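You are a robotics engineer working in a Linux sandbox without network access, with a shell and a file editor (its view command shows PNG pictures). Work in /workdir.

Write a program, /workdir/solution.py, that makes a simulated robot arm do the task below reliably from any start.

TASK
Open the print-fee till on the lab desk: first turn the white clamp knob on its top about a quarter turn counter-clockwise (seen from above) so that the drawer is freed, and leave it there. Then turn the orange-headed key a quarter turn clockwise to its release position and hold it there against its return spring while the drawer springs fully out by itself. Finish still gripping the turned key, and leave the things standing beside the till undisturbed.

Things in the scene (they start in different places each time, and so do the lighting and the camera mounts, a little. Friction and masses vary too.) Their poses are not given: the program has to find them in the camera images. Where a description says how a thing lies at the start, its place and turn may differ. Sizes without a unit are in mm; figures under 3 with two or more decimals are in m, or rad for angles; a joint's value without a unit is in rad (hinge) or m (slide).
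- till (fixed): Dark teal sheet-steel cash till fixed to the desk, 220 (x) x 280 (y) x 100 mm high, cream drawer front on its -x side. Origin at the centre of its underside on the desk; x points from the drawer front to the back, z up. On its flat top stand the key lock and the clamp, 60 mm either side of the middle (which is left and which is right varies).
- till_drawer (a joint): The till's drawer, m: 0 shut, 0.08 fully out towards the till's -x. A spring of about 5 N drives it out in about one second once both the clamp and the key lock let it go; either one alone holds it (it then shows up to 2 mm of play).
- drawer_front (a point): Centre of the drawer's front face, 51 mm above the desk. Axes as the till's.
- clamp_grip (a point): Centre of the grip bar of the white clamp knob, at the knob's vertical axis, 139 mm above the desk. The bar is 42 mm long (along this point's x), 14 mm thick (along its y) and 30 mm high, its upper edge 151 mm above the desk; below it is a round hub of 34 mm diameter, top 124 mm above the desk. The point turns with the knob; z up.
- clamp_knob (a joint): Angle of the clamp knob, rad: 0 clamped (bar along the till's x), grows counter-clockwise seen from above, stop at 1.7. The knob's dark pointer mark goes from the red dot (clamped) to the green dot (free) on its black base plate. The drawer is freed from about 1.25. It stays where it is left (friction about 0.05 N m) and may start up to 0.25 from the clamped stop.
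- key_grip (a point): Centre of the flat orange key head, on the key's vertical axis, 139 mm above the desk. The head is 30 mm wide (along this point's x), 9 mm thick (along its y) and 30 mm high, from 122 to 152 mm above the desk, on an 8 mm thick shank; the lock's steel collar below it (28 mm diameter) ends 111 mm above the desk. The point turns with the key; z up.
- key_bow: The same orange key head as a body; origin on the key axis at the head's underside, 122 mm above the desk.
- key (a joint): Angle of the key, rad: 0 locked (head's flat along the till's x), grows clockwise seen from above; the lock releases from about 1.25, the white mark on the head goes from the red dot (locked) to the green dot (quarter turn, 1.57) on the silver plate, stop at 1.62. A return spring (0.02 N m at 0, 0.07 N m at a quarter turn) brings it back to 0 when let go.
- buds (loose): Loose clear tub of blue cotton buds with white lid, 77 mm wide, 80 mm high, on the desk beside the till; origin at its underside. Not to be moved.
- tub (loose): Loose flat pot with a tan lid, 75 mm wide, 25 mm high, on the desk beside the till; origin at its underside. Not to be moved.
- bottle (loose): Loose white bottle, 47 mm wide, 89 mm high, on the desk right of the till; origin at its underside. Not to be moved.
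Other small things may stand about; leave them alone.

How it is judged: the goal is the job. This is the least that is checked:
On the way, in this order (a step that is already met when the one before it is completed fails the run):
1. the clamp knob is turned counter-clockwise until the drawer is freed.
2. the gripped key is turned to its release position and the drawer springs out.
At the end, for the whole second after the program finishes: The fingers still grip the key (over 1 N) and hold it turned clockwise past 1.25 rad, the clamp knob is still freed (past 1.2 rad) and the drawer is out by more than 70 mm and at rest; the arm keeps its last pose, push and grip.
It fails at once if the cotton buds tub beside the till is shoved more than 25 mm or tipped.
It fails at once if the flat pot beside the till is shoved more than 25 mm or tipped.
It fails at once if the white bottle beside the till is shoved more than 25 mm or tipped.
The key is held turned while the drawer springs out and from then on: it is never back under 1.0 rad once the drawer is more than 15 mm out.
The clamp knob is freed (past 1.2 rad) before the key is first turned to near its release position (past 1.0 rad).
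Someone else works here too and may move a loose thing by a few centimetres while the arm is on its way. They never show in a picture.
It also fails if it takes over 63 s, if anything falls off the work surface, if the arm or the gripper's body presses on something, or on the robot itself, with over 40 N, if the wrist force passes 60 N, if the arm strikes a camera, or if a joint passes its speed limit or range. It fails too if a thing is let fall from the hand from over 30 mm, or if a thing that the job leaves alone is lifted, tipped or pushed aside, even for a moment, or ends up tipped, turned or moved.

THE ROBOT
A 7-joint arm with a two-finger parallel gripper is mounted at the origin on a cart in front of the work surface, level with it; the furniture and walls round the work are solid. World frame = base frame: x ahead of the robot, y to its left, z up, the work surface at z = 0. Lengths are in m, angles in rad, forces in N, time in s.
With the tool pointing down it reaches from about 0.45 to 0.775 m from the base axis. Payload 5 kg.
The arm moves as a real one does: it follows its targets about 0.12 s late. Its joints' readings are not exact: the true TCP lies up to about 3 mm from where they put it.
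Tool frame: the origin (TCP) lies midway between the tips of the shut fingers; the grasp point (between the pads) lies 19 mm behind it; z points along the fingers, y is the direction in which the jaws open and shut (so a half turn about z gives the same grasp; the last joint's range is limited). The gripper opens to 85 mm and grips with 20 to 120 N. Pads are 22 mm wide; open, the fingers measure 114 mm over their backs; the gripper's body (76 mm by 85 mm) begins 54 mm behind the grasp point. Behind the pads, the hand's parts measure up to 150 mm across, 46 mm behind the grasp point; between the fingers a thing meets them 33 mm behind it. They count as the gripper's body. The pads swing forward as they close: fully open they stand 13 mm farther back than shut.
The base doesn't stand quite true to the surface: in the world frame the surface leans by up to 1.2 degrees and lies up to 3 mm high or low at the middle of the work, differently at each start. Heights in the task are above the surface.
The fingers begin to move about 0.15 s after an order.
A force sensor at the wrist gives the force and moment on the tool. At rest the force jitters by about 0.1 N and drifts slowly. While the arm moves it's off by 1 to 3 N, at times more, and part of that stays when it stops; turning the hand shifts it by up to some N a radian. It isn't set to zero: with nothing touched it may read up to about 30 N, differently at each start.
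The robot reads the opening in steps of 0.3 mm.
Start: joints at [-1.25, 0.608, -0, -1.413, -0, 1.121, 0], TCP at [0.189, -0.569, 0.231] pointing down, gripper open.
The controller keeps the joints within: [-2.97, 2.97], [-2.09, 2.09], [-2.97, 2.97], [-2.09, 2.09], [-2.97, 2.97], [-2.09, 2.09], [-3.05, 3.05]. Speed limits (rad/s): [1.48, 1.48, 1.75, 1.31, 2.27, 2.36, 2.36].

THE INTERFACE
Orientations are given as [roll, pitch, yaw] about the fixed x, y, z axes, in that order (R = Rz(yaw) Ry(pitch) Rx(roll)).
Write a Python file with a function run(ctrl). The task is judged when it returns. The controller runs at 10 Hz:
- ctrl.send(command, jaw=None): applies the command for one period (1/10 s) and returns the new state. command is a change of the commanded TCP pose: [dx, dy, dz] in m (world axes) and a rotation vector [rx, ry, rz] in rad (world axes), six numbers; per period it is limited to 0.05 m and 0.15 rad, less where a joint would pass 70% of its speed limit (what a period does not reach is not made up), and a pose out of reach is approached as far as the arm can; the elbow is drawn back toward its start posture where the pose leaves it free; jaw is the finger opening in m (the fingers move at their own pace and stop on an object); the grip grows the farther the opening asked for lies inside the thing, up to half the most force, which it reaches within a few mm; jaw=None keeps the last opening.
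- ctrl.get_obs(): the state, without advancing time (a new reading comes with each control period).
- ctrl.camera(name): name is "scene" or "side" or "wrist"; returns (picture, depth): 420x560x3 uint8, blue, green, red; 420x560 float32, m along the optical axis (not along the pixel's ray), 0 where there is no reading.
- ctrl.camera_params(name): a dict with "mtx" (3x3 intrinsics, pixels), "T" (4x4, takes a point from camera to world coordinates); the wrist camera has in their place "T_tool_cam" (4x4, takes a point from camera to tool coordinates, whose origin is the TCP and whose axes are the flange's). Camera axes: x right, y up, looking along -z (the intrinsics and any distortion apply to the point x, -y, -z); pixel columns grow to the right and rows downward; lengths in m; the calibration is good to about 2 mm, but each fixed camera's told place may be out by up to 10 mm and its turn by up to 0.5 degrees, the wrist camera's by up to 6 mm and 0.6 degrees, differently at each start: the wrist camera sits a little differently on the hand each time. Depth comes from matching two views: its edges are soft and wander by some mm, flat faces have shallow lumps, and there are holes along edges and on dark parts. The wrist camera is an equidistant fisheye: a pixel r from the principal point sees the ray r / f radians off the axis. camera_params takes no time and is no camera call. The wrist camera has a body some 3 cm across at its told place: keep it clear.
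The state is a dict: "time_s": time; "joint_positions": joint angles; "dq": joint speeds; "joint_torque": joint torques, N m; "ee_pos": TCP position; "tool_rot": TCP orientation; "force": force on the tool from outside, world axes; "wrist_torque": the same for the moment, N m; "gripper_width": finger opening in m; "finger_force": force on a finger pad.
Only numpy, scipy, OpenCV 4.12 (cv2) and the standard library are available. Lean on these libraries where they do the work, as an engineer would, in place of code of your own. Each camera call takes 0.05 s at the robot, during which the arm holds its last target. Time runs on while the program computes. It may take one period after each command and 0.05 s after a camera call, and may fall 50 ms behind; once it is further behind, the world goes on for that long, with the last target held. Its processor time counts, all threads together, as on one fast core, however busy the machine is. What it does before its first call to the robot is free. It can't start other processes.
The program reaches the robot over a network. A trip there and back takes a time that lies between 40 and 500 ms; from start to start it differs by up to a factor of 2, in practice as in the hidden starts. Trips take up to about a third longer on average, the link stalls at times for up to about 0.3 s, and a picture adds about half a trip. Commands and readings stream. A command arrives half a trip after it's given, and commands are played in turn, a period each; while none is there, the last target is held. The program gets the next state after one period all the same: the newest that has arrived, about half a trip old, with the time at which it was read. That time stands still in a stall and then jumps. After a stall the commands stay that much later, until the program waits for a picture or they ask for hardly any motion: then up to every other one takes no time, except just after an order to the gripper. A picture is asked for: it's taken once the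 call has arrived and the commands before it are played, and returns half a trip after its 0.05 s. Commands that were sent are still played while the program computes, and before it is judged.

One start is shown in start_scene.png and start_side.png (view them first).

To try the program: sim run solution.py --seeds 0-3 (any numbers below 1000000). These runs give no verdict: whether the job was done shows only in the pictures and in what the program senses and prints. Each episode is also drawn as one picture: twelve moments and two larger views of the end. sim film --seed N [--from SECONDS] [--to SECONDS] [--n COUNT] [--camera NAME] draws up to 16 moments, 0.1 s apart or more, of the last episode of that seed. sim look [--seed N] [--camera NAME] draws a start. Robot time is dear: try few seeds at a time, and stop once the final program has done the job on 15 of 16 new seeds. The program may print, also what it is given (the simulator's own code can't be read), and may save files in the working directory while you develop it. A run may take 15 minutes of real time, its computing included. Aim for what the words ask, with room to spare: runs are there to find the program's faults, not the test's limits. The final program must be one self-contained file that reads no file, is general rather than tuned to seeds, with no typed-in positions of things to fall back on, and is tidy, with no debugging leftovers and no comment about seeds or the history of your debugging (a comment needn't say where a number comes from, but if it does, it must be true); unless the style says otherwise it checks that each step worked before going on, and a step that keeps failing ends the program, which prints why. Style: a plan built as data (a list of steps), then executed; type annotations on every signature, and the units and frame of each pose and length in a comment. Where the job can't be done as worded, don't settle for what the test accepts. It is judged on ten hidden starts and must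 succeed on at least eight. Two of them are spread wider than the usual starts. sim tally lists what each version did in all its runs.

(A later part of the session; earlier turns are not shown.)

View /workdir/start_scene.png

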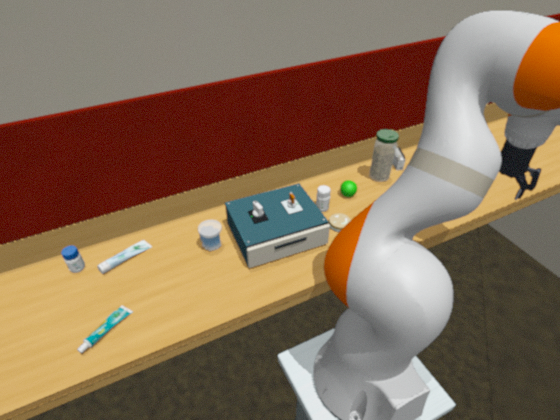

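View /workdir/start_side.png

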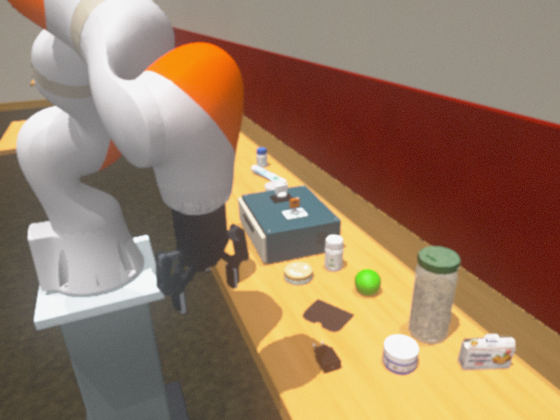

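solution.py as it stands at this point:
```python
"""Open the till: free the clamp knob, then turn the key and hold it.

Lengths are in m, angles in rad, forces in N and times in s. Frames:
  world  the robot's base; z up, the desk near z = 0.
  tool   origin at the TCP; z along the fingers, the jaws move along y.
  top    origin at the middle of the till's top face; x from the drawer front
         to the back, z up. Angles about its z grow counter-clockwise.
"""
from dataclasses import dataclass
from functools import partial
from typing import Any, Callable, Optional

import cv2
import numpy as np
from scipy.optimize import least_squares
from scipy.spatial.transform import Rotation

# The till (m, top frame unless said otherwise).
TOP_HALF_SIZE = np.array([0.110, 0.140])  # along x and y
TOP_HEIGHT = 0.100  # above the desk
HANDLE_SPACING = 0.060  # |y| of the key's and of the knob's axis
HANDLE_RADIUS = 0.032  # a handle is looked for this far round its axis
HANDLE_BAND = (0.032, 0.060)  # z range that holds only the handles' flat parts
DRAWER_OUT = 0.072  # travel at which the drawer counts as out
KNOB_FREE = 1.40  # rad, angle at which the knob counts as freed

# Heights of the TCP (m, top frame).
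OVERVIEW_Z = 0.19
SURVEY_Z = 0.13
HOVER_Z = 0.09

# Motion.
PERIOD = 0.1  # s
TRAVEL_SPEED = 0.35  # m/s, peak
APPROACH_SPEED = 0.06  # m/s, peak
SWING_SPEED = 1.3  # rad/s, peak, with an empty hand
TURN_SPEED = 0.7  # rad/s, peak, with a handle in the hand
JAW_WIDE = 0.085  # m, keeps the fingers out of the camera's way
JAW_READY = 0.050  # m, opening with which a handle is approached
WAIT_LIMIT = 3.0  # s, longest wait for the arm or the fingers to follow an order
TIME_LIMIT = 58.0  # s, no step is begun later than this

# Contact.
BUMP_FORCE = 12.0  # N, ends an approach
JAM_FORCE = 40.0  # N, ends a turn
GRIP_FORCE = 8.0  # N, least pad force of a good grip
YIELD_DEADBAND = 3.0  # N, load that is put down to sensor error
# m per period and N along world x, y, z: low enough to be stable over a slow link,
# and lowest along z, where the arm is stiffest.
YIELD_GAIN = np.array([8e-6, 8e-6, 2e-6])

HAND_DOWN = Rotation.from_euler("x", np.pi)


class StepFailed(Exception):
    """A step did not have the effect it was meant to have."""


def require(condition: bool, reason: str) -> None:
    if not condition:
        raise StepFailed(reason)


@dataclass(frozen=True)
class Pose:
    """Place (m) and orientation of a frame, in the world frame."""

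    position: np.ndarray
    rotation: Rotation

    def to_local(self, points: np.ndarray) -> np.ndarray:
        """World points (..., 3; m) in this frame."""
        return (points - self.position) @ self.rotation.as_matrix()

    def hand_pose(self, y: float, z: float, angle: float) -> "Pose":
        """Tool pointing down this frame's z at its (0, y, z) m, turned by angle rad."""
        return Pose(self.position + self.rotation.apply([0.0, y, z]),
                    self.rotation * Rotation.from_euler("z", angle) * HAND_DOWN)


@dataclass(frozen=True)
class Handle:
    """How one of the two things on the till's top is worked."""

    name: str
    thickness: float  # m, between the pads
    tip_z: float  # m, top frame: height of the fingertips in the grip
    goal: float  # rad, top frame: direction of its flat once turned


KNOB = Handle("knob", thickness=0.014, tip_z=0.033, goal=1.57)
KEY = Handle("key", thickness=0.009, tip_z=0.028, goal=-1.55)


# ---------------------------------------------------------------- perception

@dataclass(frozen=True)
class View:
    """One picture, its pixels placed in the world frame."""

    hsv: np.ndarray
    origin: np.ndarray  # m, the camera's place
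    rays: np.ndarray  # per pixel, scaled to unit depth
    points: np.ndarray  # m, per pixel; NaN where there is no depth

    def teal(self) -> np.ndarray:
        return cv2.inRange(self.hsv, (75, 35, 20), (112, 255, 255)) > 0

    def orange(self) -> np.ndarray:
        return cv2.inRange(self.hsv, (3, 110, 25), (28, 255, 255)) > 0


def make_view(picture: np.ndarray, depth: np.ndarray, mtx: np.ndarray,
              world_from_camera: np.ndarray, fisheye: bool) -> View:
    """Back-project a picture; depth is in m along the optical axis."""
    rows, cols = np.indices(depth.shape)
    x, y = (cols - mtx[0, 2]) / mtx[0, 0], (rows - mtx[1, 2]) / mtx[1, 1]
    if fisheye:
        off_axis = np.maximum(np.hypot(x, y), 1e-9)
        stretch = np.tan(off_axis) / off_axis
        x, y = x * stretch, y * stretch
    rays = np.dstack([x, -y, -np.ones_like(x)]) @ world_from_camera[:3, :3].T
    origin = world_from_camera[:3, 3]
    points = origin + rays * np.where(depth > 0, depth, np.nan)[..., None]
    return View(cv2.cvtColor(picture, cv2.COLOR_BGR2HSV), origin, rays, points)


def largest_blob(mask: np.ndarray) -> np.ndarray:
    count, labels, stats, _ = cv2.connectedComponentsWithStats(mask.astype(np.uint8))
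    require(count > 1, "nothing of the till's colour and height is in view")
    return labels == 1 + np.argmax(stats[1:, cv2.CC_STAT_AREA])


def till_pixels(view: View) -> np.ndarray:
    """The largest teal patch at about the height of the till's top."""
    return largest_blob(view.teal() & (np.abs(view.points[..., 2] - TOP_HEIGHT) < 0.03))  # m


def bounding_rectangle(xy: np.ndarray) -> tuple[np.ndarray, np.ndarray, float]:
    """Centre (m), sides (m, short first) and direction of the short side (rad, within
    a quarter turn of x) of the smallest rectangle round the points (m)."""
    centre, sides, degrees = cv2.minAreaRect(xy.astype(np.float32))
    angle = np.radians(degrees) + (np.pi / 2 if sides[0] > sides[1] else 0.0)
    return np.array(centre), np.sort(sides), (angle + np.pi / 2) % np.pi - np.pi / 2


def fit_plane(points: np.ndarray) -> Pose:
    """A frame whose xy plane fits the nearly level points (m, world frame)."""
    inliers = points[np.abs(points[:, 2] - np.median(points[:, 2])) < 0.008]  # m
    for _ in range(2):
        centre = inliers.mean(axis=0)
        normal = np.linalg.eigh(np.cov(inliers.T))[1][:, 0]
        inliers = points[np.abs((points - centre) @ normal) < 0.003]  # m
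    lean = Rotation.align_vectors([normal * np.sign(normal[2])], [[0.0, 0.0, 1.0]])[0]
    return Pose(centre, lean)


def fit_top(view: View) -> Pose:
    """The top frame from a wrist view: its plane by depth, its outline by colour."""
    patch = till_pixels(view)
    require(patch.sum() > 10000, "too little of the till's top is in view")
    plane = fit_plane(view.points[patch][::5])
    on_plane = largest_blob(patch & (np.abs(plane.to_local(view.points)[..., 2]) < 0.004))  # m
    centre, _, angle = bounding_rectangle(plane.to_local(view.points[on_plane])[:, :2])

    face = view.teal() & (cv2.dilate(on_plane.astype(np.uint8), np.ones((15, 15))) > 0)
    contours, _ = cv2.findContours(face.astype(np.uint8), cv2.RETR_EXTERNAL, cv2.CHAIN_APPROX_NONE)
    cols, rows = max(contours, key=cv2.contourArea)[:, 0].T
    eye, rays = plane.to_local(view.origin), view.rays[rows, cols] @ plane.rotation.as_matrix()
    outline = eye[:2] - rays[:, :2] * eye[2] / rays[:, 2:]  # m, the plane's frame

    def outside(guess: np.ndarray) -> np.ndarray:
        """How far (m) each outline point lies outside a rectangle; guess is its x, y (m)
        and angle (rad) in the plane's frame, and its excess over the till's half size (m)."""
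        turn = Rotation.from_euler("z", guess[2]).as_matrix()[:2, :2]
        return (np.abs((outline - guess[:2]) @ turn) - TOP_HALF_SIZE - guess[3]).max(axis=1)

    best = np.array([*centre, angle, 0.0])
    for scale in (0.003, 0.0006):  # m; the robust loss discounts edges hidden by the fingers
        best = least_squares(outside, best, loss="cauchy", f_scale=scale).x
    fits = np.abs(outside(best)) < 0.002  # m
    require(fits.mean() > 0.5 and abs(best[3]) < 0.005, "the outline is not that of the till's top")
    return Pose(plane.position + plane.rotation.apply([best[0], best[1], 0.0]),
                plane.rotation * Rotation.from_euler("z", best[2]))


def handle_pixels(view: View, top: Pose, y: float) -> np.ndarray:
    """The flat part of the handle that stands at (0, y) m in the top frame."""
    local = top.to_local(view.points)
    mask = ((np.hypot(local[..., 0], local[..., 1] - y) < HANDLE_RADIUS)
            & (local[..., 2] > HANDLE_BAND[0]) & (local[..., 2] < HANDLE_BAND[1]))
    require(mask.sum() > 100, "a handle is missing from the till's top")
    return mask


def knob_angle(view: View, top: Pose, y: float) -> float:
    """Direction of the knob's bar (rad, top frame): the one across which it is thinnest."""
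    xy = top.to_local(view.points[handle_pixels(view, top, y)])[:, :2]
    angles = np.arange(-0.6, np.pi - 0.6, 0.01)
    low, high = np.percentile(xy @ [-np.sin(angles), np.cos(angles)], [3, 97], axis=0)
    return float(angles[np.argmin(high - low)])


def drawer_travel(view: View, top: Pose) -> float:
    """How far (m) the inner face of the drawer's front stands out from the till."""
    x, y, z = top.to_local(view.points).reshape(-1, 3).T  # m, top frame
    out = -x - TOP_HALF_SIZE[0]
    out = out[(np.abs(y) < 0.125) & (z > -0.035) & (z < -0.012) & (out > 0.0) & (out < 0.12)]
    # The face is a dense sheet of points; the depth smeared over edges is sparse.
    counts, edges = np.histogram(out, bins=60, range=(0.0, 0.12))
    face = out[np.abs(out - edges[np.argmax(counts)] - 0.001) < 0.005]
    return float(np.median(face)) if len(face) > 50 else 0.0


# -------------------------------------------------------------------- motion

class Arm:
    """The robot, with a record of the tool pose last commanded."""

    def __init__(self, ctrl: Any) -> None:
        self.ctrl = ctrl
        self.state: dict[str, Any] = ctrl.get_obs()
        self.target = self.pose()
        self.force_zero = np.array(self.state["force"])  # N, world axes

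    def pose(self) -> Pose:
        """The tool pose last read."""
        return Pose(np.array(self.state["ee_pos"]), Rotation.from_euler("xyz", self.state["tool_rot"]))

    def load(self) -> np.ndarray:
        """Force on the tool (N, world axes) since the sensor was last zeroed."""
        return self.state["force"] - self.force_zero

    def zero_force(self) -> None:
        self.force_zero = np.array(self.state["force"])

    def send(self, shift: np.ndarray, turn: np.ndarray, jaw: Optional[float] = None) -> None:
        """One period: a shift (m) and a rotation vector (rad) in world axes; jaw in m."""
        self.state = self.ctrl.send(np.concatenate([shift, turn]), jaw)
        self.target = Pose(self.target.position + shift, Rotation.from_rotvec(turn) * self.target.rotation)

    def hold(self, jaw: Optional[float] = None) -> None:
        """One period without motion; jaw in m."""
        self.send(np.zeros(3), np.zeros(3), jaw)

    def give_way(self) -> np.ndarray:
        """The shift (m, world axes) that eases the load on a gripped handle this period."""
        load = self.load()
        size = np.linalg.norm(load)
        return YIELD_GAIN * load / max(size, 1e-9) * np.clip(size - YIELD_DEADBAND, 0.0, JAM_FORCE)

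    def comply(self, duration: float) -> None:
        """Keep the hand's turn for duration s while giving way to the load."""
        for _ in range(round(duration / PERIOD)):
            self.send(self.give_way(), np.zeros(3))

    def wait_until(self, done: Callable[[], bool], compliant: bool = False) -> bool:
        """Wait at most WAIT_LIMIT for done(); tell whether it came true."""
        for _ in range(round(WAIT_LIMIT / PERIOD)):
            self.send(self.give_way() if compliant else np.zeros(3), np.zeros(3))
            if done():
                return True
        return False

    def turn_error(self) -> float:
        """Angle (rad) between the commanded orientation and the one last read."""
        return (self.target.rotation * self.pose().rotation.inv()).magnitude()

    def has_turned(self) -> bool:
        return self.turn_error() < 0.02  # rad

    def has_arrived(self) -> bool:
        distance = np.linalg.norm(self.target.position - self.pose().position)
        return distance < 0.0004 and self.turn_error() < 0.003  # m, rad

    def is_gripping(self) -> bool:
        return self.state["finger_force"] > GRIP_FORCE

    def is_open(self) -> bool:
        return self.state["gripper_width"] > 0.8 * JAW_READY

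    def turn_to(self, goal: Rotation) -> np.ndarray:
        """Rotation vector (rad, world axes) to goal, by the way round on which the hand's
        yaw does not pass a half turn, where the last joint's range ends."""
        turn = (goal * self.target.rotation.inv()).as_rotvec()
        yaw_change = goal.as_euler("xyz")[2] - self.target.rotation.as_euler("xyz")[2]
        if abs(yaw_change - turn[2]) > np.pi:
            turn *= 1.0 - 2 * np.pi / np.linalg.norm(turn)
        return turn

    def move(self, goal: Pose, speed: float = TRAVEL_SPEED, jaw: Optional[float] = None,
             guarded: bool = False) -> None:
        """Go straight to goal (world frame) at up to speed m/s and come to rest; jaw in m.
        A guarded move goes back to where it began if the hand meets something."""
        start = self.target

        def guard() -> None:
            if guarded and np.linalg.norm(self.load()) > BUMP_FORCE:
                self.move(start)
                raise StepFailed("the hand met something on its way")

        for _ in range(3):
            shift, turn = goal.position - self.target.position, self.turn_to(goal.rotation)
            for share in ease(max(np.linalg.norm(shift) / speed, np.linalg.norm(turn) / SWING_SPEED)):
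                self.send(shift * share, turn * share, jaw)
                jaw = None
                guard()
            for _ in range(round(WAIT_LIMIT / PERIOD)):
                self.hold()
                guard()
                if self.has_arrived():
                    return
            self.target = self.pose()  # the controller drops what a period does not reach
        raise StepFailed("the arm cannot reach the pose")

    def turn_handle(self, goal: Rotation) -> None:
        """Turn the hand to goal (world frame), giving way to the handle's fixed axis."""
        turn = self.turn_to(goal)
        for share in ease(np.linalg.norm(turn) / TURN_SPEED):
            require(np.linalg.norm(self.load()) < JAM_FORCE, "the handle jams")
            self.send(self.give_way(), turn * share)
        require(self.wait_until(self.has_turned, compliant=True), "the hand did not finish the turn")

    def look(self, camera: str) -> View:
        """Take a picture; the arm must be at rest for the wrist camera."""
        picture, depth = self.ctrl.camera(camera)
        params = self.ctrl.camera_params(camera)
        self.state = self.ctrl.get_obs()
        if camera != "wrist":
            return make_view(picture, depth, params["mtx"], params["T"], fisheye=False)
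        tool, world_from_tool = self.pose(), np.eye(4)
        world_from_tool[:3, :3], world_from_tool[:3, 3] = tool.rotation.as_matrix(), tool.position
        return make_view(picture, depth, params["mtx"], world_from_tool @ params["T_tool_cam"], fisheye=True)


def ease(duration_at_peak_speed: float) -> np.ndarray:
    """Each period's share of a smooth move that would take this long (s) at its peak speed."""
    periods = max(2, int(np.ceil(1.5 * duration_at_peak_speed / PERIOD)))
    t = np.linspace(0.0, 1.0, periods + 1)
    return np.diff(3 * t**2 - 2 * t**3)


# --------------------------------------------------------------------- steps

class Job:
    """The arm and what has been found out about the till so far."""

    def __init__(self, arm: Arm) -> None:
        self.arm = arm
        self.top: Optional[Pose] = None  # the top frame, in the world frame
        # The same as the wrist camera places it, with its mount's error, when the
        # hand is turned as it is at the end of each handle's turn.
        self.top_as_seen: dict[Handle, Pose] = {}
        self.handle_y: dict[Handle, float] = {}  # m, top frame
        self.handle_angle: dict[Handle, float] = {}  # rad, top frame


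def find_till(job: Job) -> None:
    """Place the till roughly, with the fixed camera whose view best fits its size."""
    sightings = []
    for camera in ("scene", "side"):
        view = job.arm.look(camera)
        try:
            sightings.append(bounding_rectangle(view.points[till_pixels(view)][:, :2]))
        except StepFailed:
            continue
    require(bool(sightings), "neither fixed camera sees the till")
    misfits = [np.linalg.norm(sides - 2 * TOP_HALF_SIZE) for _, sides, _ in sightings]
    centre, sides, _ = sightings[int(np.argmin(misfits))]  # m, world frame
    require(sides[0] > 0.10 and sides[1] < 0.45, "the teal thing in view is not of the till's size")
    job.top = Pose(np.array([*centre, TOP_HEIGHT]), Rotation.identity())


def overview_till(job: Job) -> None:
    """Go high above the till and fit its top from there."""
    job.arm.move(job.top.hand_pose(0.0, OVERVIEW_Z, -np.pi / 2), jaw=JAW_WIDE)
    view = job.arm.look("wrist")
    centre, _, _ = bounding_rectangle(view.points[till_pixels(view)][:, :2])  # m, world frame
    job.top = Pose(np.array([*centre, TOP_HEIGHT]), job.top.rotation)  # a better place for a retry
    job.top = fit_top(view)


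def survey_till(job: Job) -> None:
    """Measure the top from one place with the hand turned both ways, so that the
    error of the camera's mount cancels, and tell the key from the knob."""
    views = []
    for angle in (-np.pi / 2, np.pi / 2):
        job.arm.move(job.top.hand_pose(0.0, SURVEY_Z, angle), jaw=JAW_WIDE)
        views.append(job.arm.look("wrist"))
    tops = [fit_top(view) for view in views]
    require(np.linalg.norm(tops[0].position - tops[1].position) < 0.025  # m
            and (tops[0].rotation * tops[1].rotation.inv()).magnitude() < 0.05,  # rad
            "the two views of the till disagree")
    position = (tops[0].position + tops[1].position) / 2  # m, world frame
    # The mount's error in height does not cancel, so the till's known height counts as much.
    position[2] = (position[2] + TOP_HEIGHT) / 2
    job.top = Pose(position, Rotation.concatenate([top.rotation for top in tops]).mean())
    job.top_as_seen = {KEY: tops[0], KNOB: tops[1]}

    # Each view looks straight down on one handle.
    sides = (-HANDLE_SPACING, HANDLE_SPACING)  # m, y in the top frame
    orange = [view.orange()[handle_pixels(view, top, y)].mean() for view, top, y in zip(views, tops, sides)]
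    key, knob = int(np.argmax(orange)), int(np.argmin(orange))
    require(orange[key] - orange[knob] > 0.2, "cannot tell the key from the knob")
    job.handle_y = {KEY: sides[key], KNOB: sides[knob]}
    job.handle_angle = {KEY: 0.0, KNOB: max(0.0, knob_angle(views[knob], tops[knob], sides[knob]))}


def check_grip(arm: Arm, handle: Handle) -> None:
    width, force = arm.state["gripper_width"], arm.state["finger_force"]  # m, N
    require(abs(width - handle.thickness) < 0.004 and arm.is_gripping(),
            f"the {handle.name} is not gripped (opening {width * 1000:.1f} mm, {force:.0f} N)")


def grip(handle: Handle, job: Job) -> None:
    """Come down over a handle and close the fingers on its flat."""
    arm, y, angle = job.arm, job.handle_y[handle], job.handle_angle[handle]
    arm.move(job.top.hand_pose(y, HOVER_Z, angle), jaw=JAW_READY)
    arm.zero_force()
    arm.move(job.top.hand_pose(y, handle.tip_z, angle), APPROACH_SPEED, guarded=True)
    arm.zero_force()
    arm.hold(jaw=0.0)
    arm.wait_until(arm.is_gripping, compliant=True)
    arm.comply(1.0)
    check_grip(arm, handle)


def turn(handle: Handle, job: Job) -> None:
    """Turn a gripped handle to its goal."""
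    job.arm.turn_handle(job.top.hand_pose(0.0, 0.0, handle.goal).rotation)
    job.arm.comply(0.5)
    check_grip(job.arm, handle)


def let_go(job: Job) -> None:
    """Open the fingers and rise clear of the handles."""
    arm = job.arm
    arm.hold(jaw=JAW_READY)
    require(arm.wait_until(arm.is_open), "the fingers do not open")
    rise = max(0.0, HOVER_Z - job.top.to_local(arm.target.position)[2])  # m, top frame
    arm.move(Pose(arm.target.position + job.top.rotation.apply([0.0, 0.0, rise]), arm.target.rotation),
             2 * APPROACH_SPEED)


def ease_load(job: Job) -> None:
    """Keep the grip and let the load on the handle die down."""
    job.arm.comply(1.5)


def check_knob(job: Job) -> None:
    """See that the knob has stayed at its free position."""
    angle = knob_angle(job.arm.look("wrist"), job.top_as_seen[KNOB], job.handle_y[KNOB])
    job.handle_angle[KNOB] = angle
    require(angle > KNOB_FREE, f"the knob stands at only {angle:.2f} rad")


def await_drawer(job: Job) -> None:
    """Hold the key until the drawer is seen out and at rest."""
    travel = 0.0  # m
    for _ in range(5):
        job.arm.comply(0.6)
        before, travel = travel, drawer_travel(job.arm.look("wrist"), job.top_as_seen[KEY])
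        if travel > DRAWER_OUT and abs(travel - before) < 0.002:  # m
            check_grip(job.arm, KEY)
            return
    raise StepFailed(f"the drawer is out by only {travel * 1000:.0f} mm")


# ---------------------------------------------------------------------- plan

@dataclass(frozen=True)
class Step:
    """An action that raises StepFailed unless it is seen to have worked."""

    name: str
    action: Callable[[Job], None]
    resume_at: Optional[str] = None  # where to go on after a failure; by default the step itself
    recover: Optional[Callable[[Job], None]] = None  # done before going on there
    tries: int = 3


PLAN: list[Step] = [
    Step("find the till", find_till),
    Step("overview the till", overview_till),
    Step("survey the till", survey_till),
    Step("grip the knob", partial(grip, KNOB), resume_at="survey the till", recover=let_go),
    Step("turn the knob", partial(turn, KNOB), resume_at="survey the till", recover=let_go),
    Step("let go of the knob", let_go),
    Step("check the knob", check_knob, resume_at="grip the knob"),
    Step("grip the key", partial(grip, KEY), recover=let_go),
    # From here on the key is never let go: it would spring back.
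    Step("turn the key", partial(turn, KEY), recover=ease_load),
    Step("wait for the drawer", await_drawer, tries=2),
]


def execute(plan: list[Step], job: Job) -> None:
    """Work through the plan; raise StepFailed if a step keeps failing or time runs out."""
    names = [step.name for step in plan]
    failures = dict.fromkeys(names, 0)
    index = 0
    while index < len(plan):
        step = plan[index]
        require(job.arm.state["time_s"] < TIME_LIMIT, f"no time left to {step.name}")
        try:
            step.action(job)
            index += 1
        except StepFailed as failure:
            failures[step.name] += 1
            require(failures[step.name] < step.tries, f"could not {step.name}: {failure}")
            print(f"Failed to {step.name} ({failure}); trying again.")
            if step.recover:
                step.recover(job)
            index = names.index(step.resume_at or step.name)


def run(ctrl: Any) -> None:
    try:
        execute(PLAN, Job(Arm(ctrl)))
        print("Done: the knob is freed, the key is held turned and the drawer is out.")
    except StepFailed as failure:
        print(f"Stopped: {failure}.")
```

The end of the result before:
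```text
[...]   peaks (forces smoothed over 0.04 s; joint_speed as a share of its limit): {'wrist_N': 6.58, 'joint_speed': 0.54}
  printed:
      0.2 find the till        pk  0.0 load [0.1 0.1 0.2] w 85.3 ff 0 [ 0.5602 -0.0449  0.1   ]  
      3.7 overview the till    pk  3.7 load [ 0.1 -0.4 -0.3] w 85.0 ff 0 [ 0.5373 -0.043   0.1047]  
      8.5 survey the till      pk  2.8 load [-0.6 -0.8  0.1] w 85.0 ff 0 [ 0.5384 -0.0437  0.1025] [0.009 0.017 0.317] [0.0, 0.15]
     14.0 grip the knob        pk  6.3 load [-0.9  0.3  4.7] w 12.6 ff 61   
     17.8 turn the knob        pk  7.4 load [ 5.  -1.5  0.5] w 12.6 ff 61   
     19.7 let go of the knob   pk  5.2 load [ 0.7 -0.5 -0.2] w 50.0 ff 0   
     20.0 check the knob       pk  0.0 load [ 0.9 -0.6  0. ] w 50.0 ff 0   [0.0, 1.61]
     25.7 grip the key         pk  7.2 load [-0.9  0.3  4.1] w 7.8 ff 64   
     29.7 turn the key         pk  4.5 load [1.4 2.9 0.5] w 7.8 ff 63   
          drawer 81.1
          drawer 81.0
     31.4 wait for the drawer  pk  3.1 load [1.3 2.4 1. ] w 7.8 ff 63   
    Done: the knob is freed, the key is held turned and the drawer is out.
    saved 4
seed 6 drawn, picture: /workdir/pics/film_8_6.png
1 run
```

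```bash
cd /workdir; cat > dev/e.py <<'E'
import sys;sys.path.insert(0,'/workdir')
import solution as S
from solution import *
import pickle,glob
np.set_printoptions(precision=1,suppress=True,linewidth=170)
rng=np.random.default_rng(0)
for f in sorted(glob.glob('dev/r_*.pkl')):
  d=pickle.load(open(f,'rb'));L=d['log']
  for n,a,b,z in d['marks']:
    if n[:4]=='grip':
      j=[i for i in range(a,b) if L[i][1]==0.0][0]
      F=np.array([l[2]['force']-z for l in L]);N=np.linalg.norm(F,axis=1);i=a+N[a:b].argmax()
      print(f,n,'descent max',N[j-18:j].max().round(1),'peak',F[i],'periods after close order',i-j)
  out=[]
  for g,tint,off in((1,(1,1,1),0),(.35,(1,1,1),0),(1.5,(1,1,1),0),(1,(.88,1,1.12),0),(1,(1.12,1,.88),0),(1,(1,1,1),50)):
    r=[]
    for n,(im,dp),p,o in d['pics'][:5]:
      im=np.uint8(np.clip(im*g*np.array(tint)+off+rng.normal(0,1.5,im.shape),0,255))
      try:
        if n!='wrist':
          v=make_view(im,dp,p['mtx'],p['T'],False);r.append(bounding_rectangle(v.points[till_pixels(v)][:,:2])[0]);continue
        T=np.eye(4);T[:3,:3]=Rotation.from_euler('xyz',o['tool_rot']).as_matrix();T[:3,3]=o['ee_pos']
        v=make_view(im,dp,p['mtx'],T@p['T_tool_cam'],True);r.append(fit_top(v).position[:2])
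      except StepFailed as e: r.append([np.nan]*2)
    out.append(np.array(r))
  print(' coarse err',np.linalg.norm(out[0][:2]-d['top'][0][:2],axis=1)*1e3,*[np.linalg.norm(o-out[0],axis=1)*1e3 for o in out[1:]])
E
python3 dev/e.py
```

View /workdir/pics/film_7_4.png

```text
dev/r_0.pkl grip the knob descent max 1.1 peak [-3.2  1.4  9.9] periods after close order 4
dev/r_0.pkl grip the key descent max 1.3 peak [-0.6  1.2  4.7] periods after close order 5
 coarse err [24.1 12.7] [ 2.5 30.3  0.   0.1  0. ] [0.  1.5 0.  0.  0. ] [3.2 6.2 nan nan 0.3] [4.3 3.1 0.2 0.3 0.2] [0.1 7.3 0.1 0.1 0.1]
dev/r_1.pkl grip the knob descent max 0.8 peak [-2.2  0.9  6.6] periods after close order 5
dev/r_1.pkl grip the key descent max 1.1 peak [-2.4  2.2  6.2] periods after close order 5
 coarse err [20.  22.3] [5.9 0.  0.  0.  0. ] [0. 0. 0. 0. 0.] [8.7 2.2 nan nan nan] [38.3  6.3  0.4  0.4  0.3] [3.2 0.  0.1 0.1 0.1]
dev/r_2.pkl grip the knob descent max 1.1 peak [-1.6  0.2  5.9] periods after close order 4
dev/r_2.pkl grip the key descent max 1.8 peak [ 2.1 11.3 12.3] periods after close order 4
 coarse err [14.1 11.8] [ 2.4 11.4  0.   0.1  0. ] [0.8 0.3 0.  0.  0. ] [ 3.6 57.1  nan  nan  nan] [2.4 7.3 0.3 0.2 0.2] [0.6 0.4 0.2 0.1 0.1]
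dev/r_3.pkl grip the knob descent max 1.2 peak [-1.8  0.2  5.9] periods after close order 6
dev/r_3.pkl grip the key descent max 1.3 peak [-2.2  8.9 12.9] periods after close order 4
 coarse err [14.5 29.6] [1.9 6.9 0.  0.  0. ] [0.1 5.1 0.  0.  0. ] [8.8 9.  nan 0.3 0.1] [ 4.7 34.6  6.   5.4  5.2] [3.5 6.9 0.  0.1 0. ]
dev/r_4.pkl grip the knob descent max 1.3 peak [-1.4  0.5  6.1] periods after close order 5
dev/r_4.pkl grip the key descent max 1.0 peak [-2.2  0.4  6.9] periods after close order 5
 coarse err [21.8 31.2] [0.5 0.2 0.  0.  0. ] [0. 0. 0. 0. 0.] [1.2 8.3 0.1 0.1 0.3] [ 6.5 44.9  0.3  0.4  0.4] [1.4 0.  0.1 0.1 0.1]
```

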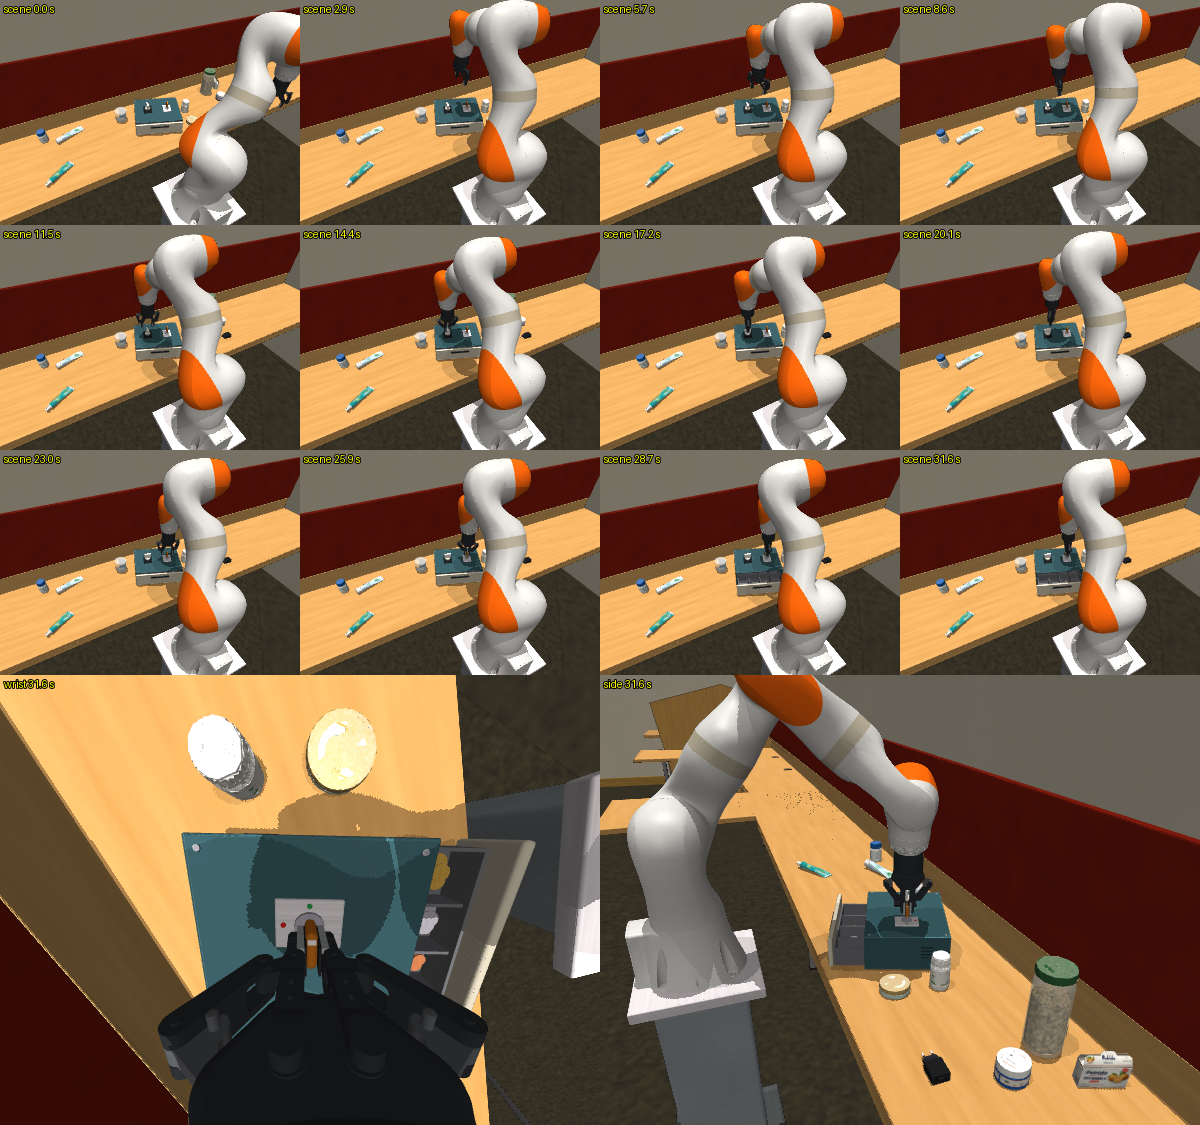

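```bash
cd /workdir; python3 - <<'E'
s=open('solution.py').read()
def R(a,b):
    global s
    assert s.count(a)==1,a
    s=s.replace(a,b)
R('''        return cv2.inRange(self.hsv, (75, 35, 20), (112, 255, 255)) > 0
''','''        return cv2.inRange(self.hsv, (50, 22, 15), (112, 255, 255)) > 0

    def coloured_like(self, sample: np.ndarray) -> np.ndarray:
        """Pixels with the hue and saturation, in this light, of those in the sample mask."""
        hue, saturation, _ = np.median(self.hsv[sample], axis=0)
        return cv2.inRange(self.hsv, (hue - 15, 0.6 * saturation, 15), (hue + 15, 255, 255)) > 0
''')
R('''    return largest_blob(view.teal() & (np.abs(view.points[..., 2] - TOP_HEIGHT) < 0.03))  # m
''','''    level = np.abs(view.points[..., 2] - TOP_HEIGHT) < 0.03  # m
    return largest_blob(level & view.coloured_like(largest_blob(level & view.teal())))
''')
R('face = view.teal() & (','face = view.coloured_like(on_plane) & (')
open('solution.py','w').write(s)
E
python3 dev/e.py | grep coarse
cat > dev/fault.txt <<'E'

# slow link: states are handed over 5 periods later; first knob turn stops short; first key grip is aimed 30 mm off
_send=_C.send
def _slow(s,cmd,jaw=None):
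    _send(s,cmd,jaw); return s.log[max(0,len(s.log)-6)][2]
_C.send=_slow
_cam=_C.camera
def _slowcam(s,n):
    for _ in range(6): _send(s,np.zeros(6))
    return _cam(s,n)
_C.camera=_slowcam
_sv=survey_till
def _off(job):
    _sv(job); job.top=Pose(job.top.position+[.0015,-.002,0],job.top.rotation)
PLAN[2]=Step(PLAN[2].name,_off)
E
cat > dev/fault2.txt <<'E'

_n=[0,0]
def _short(job):
    _n[0]+=1
    turn(Handle('knob',.014,.033,0.9) if _n[0]==1 else KNOB,job)
PLAN[4]=Step(PLAN[4].name,_short,PLAN[4].resume_at,PLAN[4].recover)
def _miss(job):
    _n[1]+=1; y=job.handle_y[KEY]
    if _n[1]==1: job.handle_y[KEY]=y+0.029
    try: grip(KEY,job)
    finally: job.handle_y[KEY]=y
PLAN[7]=Step(PLAN[7].name,_miss,PLAN[7].resume_at,PLAN[7].recover)
E
cat solution.py dev/wrap.txt dev/fault.txt > dev/t.py; sim run dev/t.py --seeds 7; cat solution.py dev/wrap.txt dev/fault2.txt > dev/t.py; sim run dev/t.py --seeds 8
```

```text
 coarse err [24.1  6. ] [0.2 6.5 0.  0.  0. ] [0.  0.6 0.  0.  0. ] [0.9 2.1 0.1 0.1 0.1] [0.  8.8 0.1 0.1 0.1] [0. 0. 0. 0. 0.]
 coarse err [17.4 22.3] [10.3  0.   0.   0.1  0.1] [8.3 0.  0.  0.  0. ] [0.  2.5 0.1 0.1 0. ] [9.3 0.1 0.1 0.1 0. ] [9.4 0.  0.1 0.  0. ]
 coarse err [13.6 12. ] [0.7 0.4 0.1 0.1 0. ] [0.2 0.6 0.1 0.  0. ] [1.7 0.4 0.3 0.2 0.3] [2.8 9.6 0.1 0.1 0.1] [0.1 0.7 0.1 0.  0. ]
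 coarse err [11.6 24.7] [0.4 2.  0.  0.  0. ] [0. 0. 0. 0. 0.] [7.9 2.  0.  0.  0. ] [3.4 1.9 0.1 0.1 0.1] [6.2 0.  0.  0.  0. ]
 coarse err [21.7 29.3] [0.6 0.  0.  0.  0. ] [0.7 0.  0.  0.  0. ] [0.8 6.8 0.  0.1 0.1] [1.5 3.4 0.1 0.  0.2] [0.8 0.  0.  0.1 0.1]
seed 7: ran (44.36 s, 0.08 s of it while the program computed)
  peaks (forces smoothed over 0.04 s; joint_speed as a share of its limit): {'wrist_N': 23.54, 'joint_speed': 0.51}
  printed:
      1.5 find the till        pk  0.3 load [0.  0.1 0.1] w 85.3 ff 0 [0.5718 0.1795 0.1   ]  
      6.8 overview the till    pk  3.2 load [-0.1  0.1 -0.2] w 85.0 ff 0 [0.5606 0.1831 0.1039]  
     14.4 survey the till      pk  2.5 load [-0.5 -0.2 -0. ] w 85.0 ff 0 [0.5605 0.1796 0.1021] [ 0.015 -0.003 -0.138] [0.0, 0.12]
     20.7 grip the knob        pk 30.2 load [-1.  12.   6.2] w 12.6 ff 63   
     25.0 turn the knob        pk 12.4 load [-3.8  5.3  4.4] w 12.6 ff 63   
     27.6 let go of the knob   pk  5.1 load [-0.1 -0.5  0.2] w 50.0 ff 0   
     28.9 check the knob       pk  0.6 load [-0.2 -0.3  0.1] w 50.0 ff 0   [0.0, 1.57]
     35.4 grip the key         pk 41.3 load [ 0.5 14.1  4.2] w 7.8 ff 65   
     39.8 turn the key         pk 16.2 load [-4.5 -1.5  0. ] w 7.8 ff 65   
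          drawer 80.6
          drawer 80.6
     43.0 wait for the drawer  pk  3.3 load [-1.3 -0.5 -2.2] w 7.8 ff 64   
    Done: the knob is freed, the key is held turned and the drawer is out.
    saved 5
seed 7 drawn, picture: /workdir/pics/film_9_7.png
1 run
seed 8: stopped at 29.97 s: the force at the wrist passed 60 N (29.97 s, 0.07 s of it while the program computed)
  peaks (forces smoothed over 0.04 s; joint_speed as a share of its limit): {'wrist_N': 68.11, 'joint_speed': 0.56}
  printed:
      0.2 find the till        pk  0.0 load [ 0.  -0.1 -0.1] w 85.3 ff 0 [0.5684 0.1127 0.1   ]  
      4.3 overview the till    pk  4.6 load [-0.   0.3 -0.3] w 85.0 ff 0 [0.5571 0.109  0.0993]  
      9.1 survey the till      pk  3.4 load [ 1.1  1.2 -0.1] w 85.0 ff 0 [0.556  0.1073 0.0997] [-0.     0.012  0.221] [0.0, 0.02]
     14.8 grip the knob        pk  7.2 load [-1.4  1.2  4.7] w 12.6 ff 61   
     17.3 turn the knob        pk  6.2 load [ 3.4 -3.   1.7] w 12.6 ff 61   
     18.9 let go of the knob   pk  4.7 load [-0.6  0.8  0.5] w 50.0 ff 0   
     19.0 check the knob       pk  0.0 load [-0.5  0.7  0.4] w 50.0 ff 0   [0.0, 0.92]
    Failed to check the knob (the knob stands at only 0.92 rad); trying again.
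     22.6 grip the knob        pk  5.4 load [ 2.4 -1.4  3.9] w 12.6 ff 62   
     24.6 turn the knob        pk  6.8 load [ 4.9 -1.   1.7] w 12.6 ff 62   
     26.3 let go of the knob   pk  5.2 load [-0.2  0.4 -0.1] w 50.0 ff 0   
     26.5 check the knob       pk  0.0 load [-0.1  0.4 -0. ] w 50.0 ff 0   [0.0, 1.58]
     29.9 grip the key         pk 54.4 load [-5.  -2.8 54.1] w 50.0 ff 28   
seed 8 drawn, picture: /workdir/pics/film_10_8.png
1 run
```

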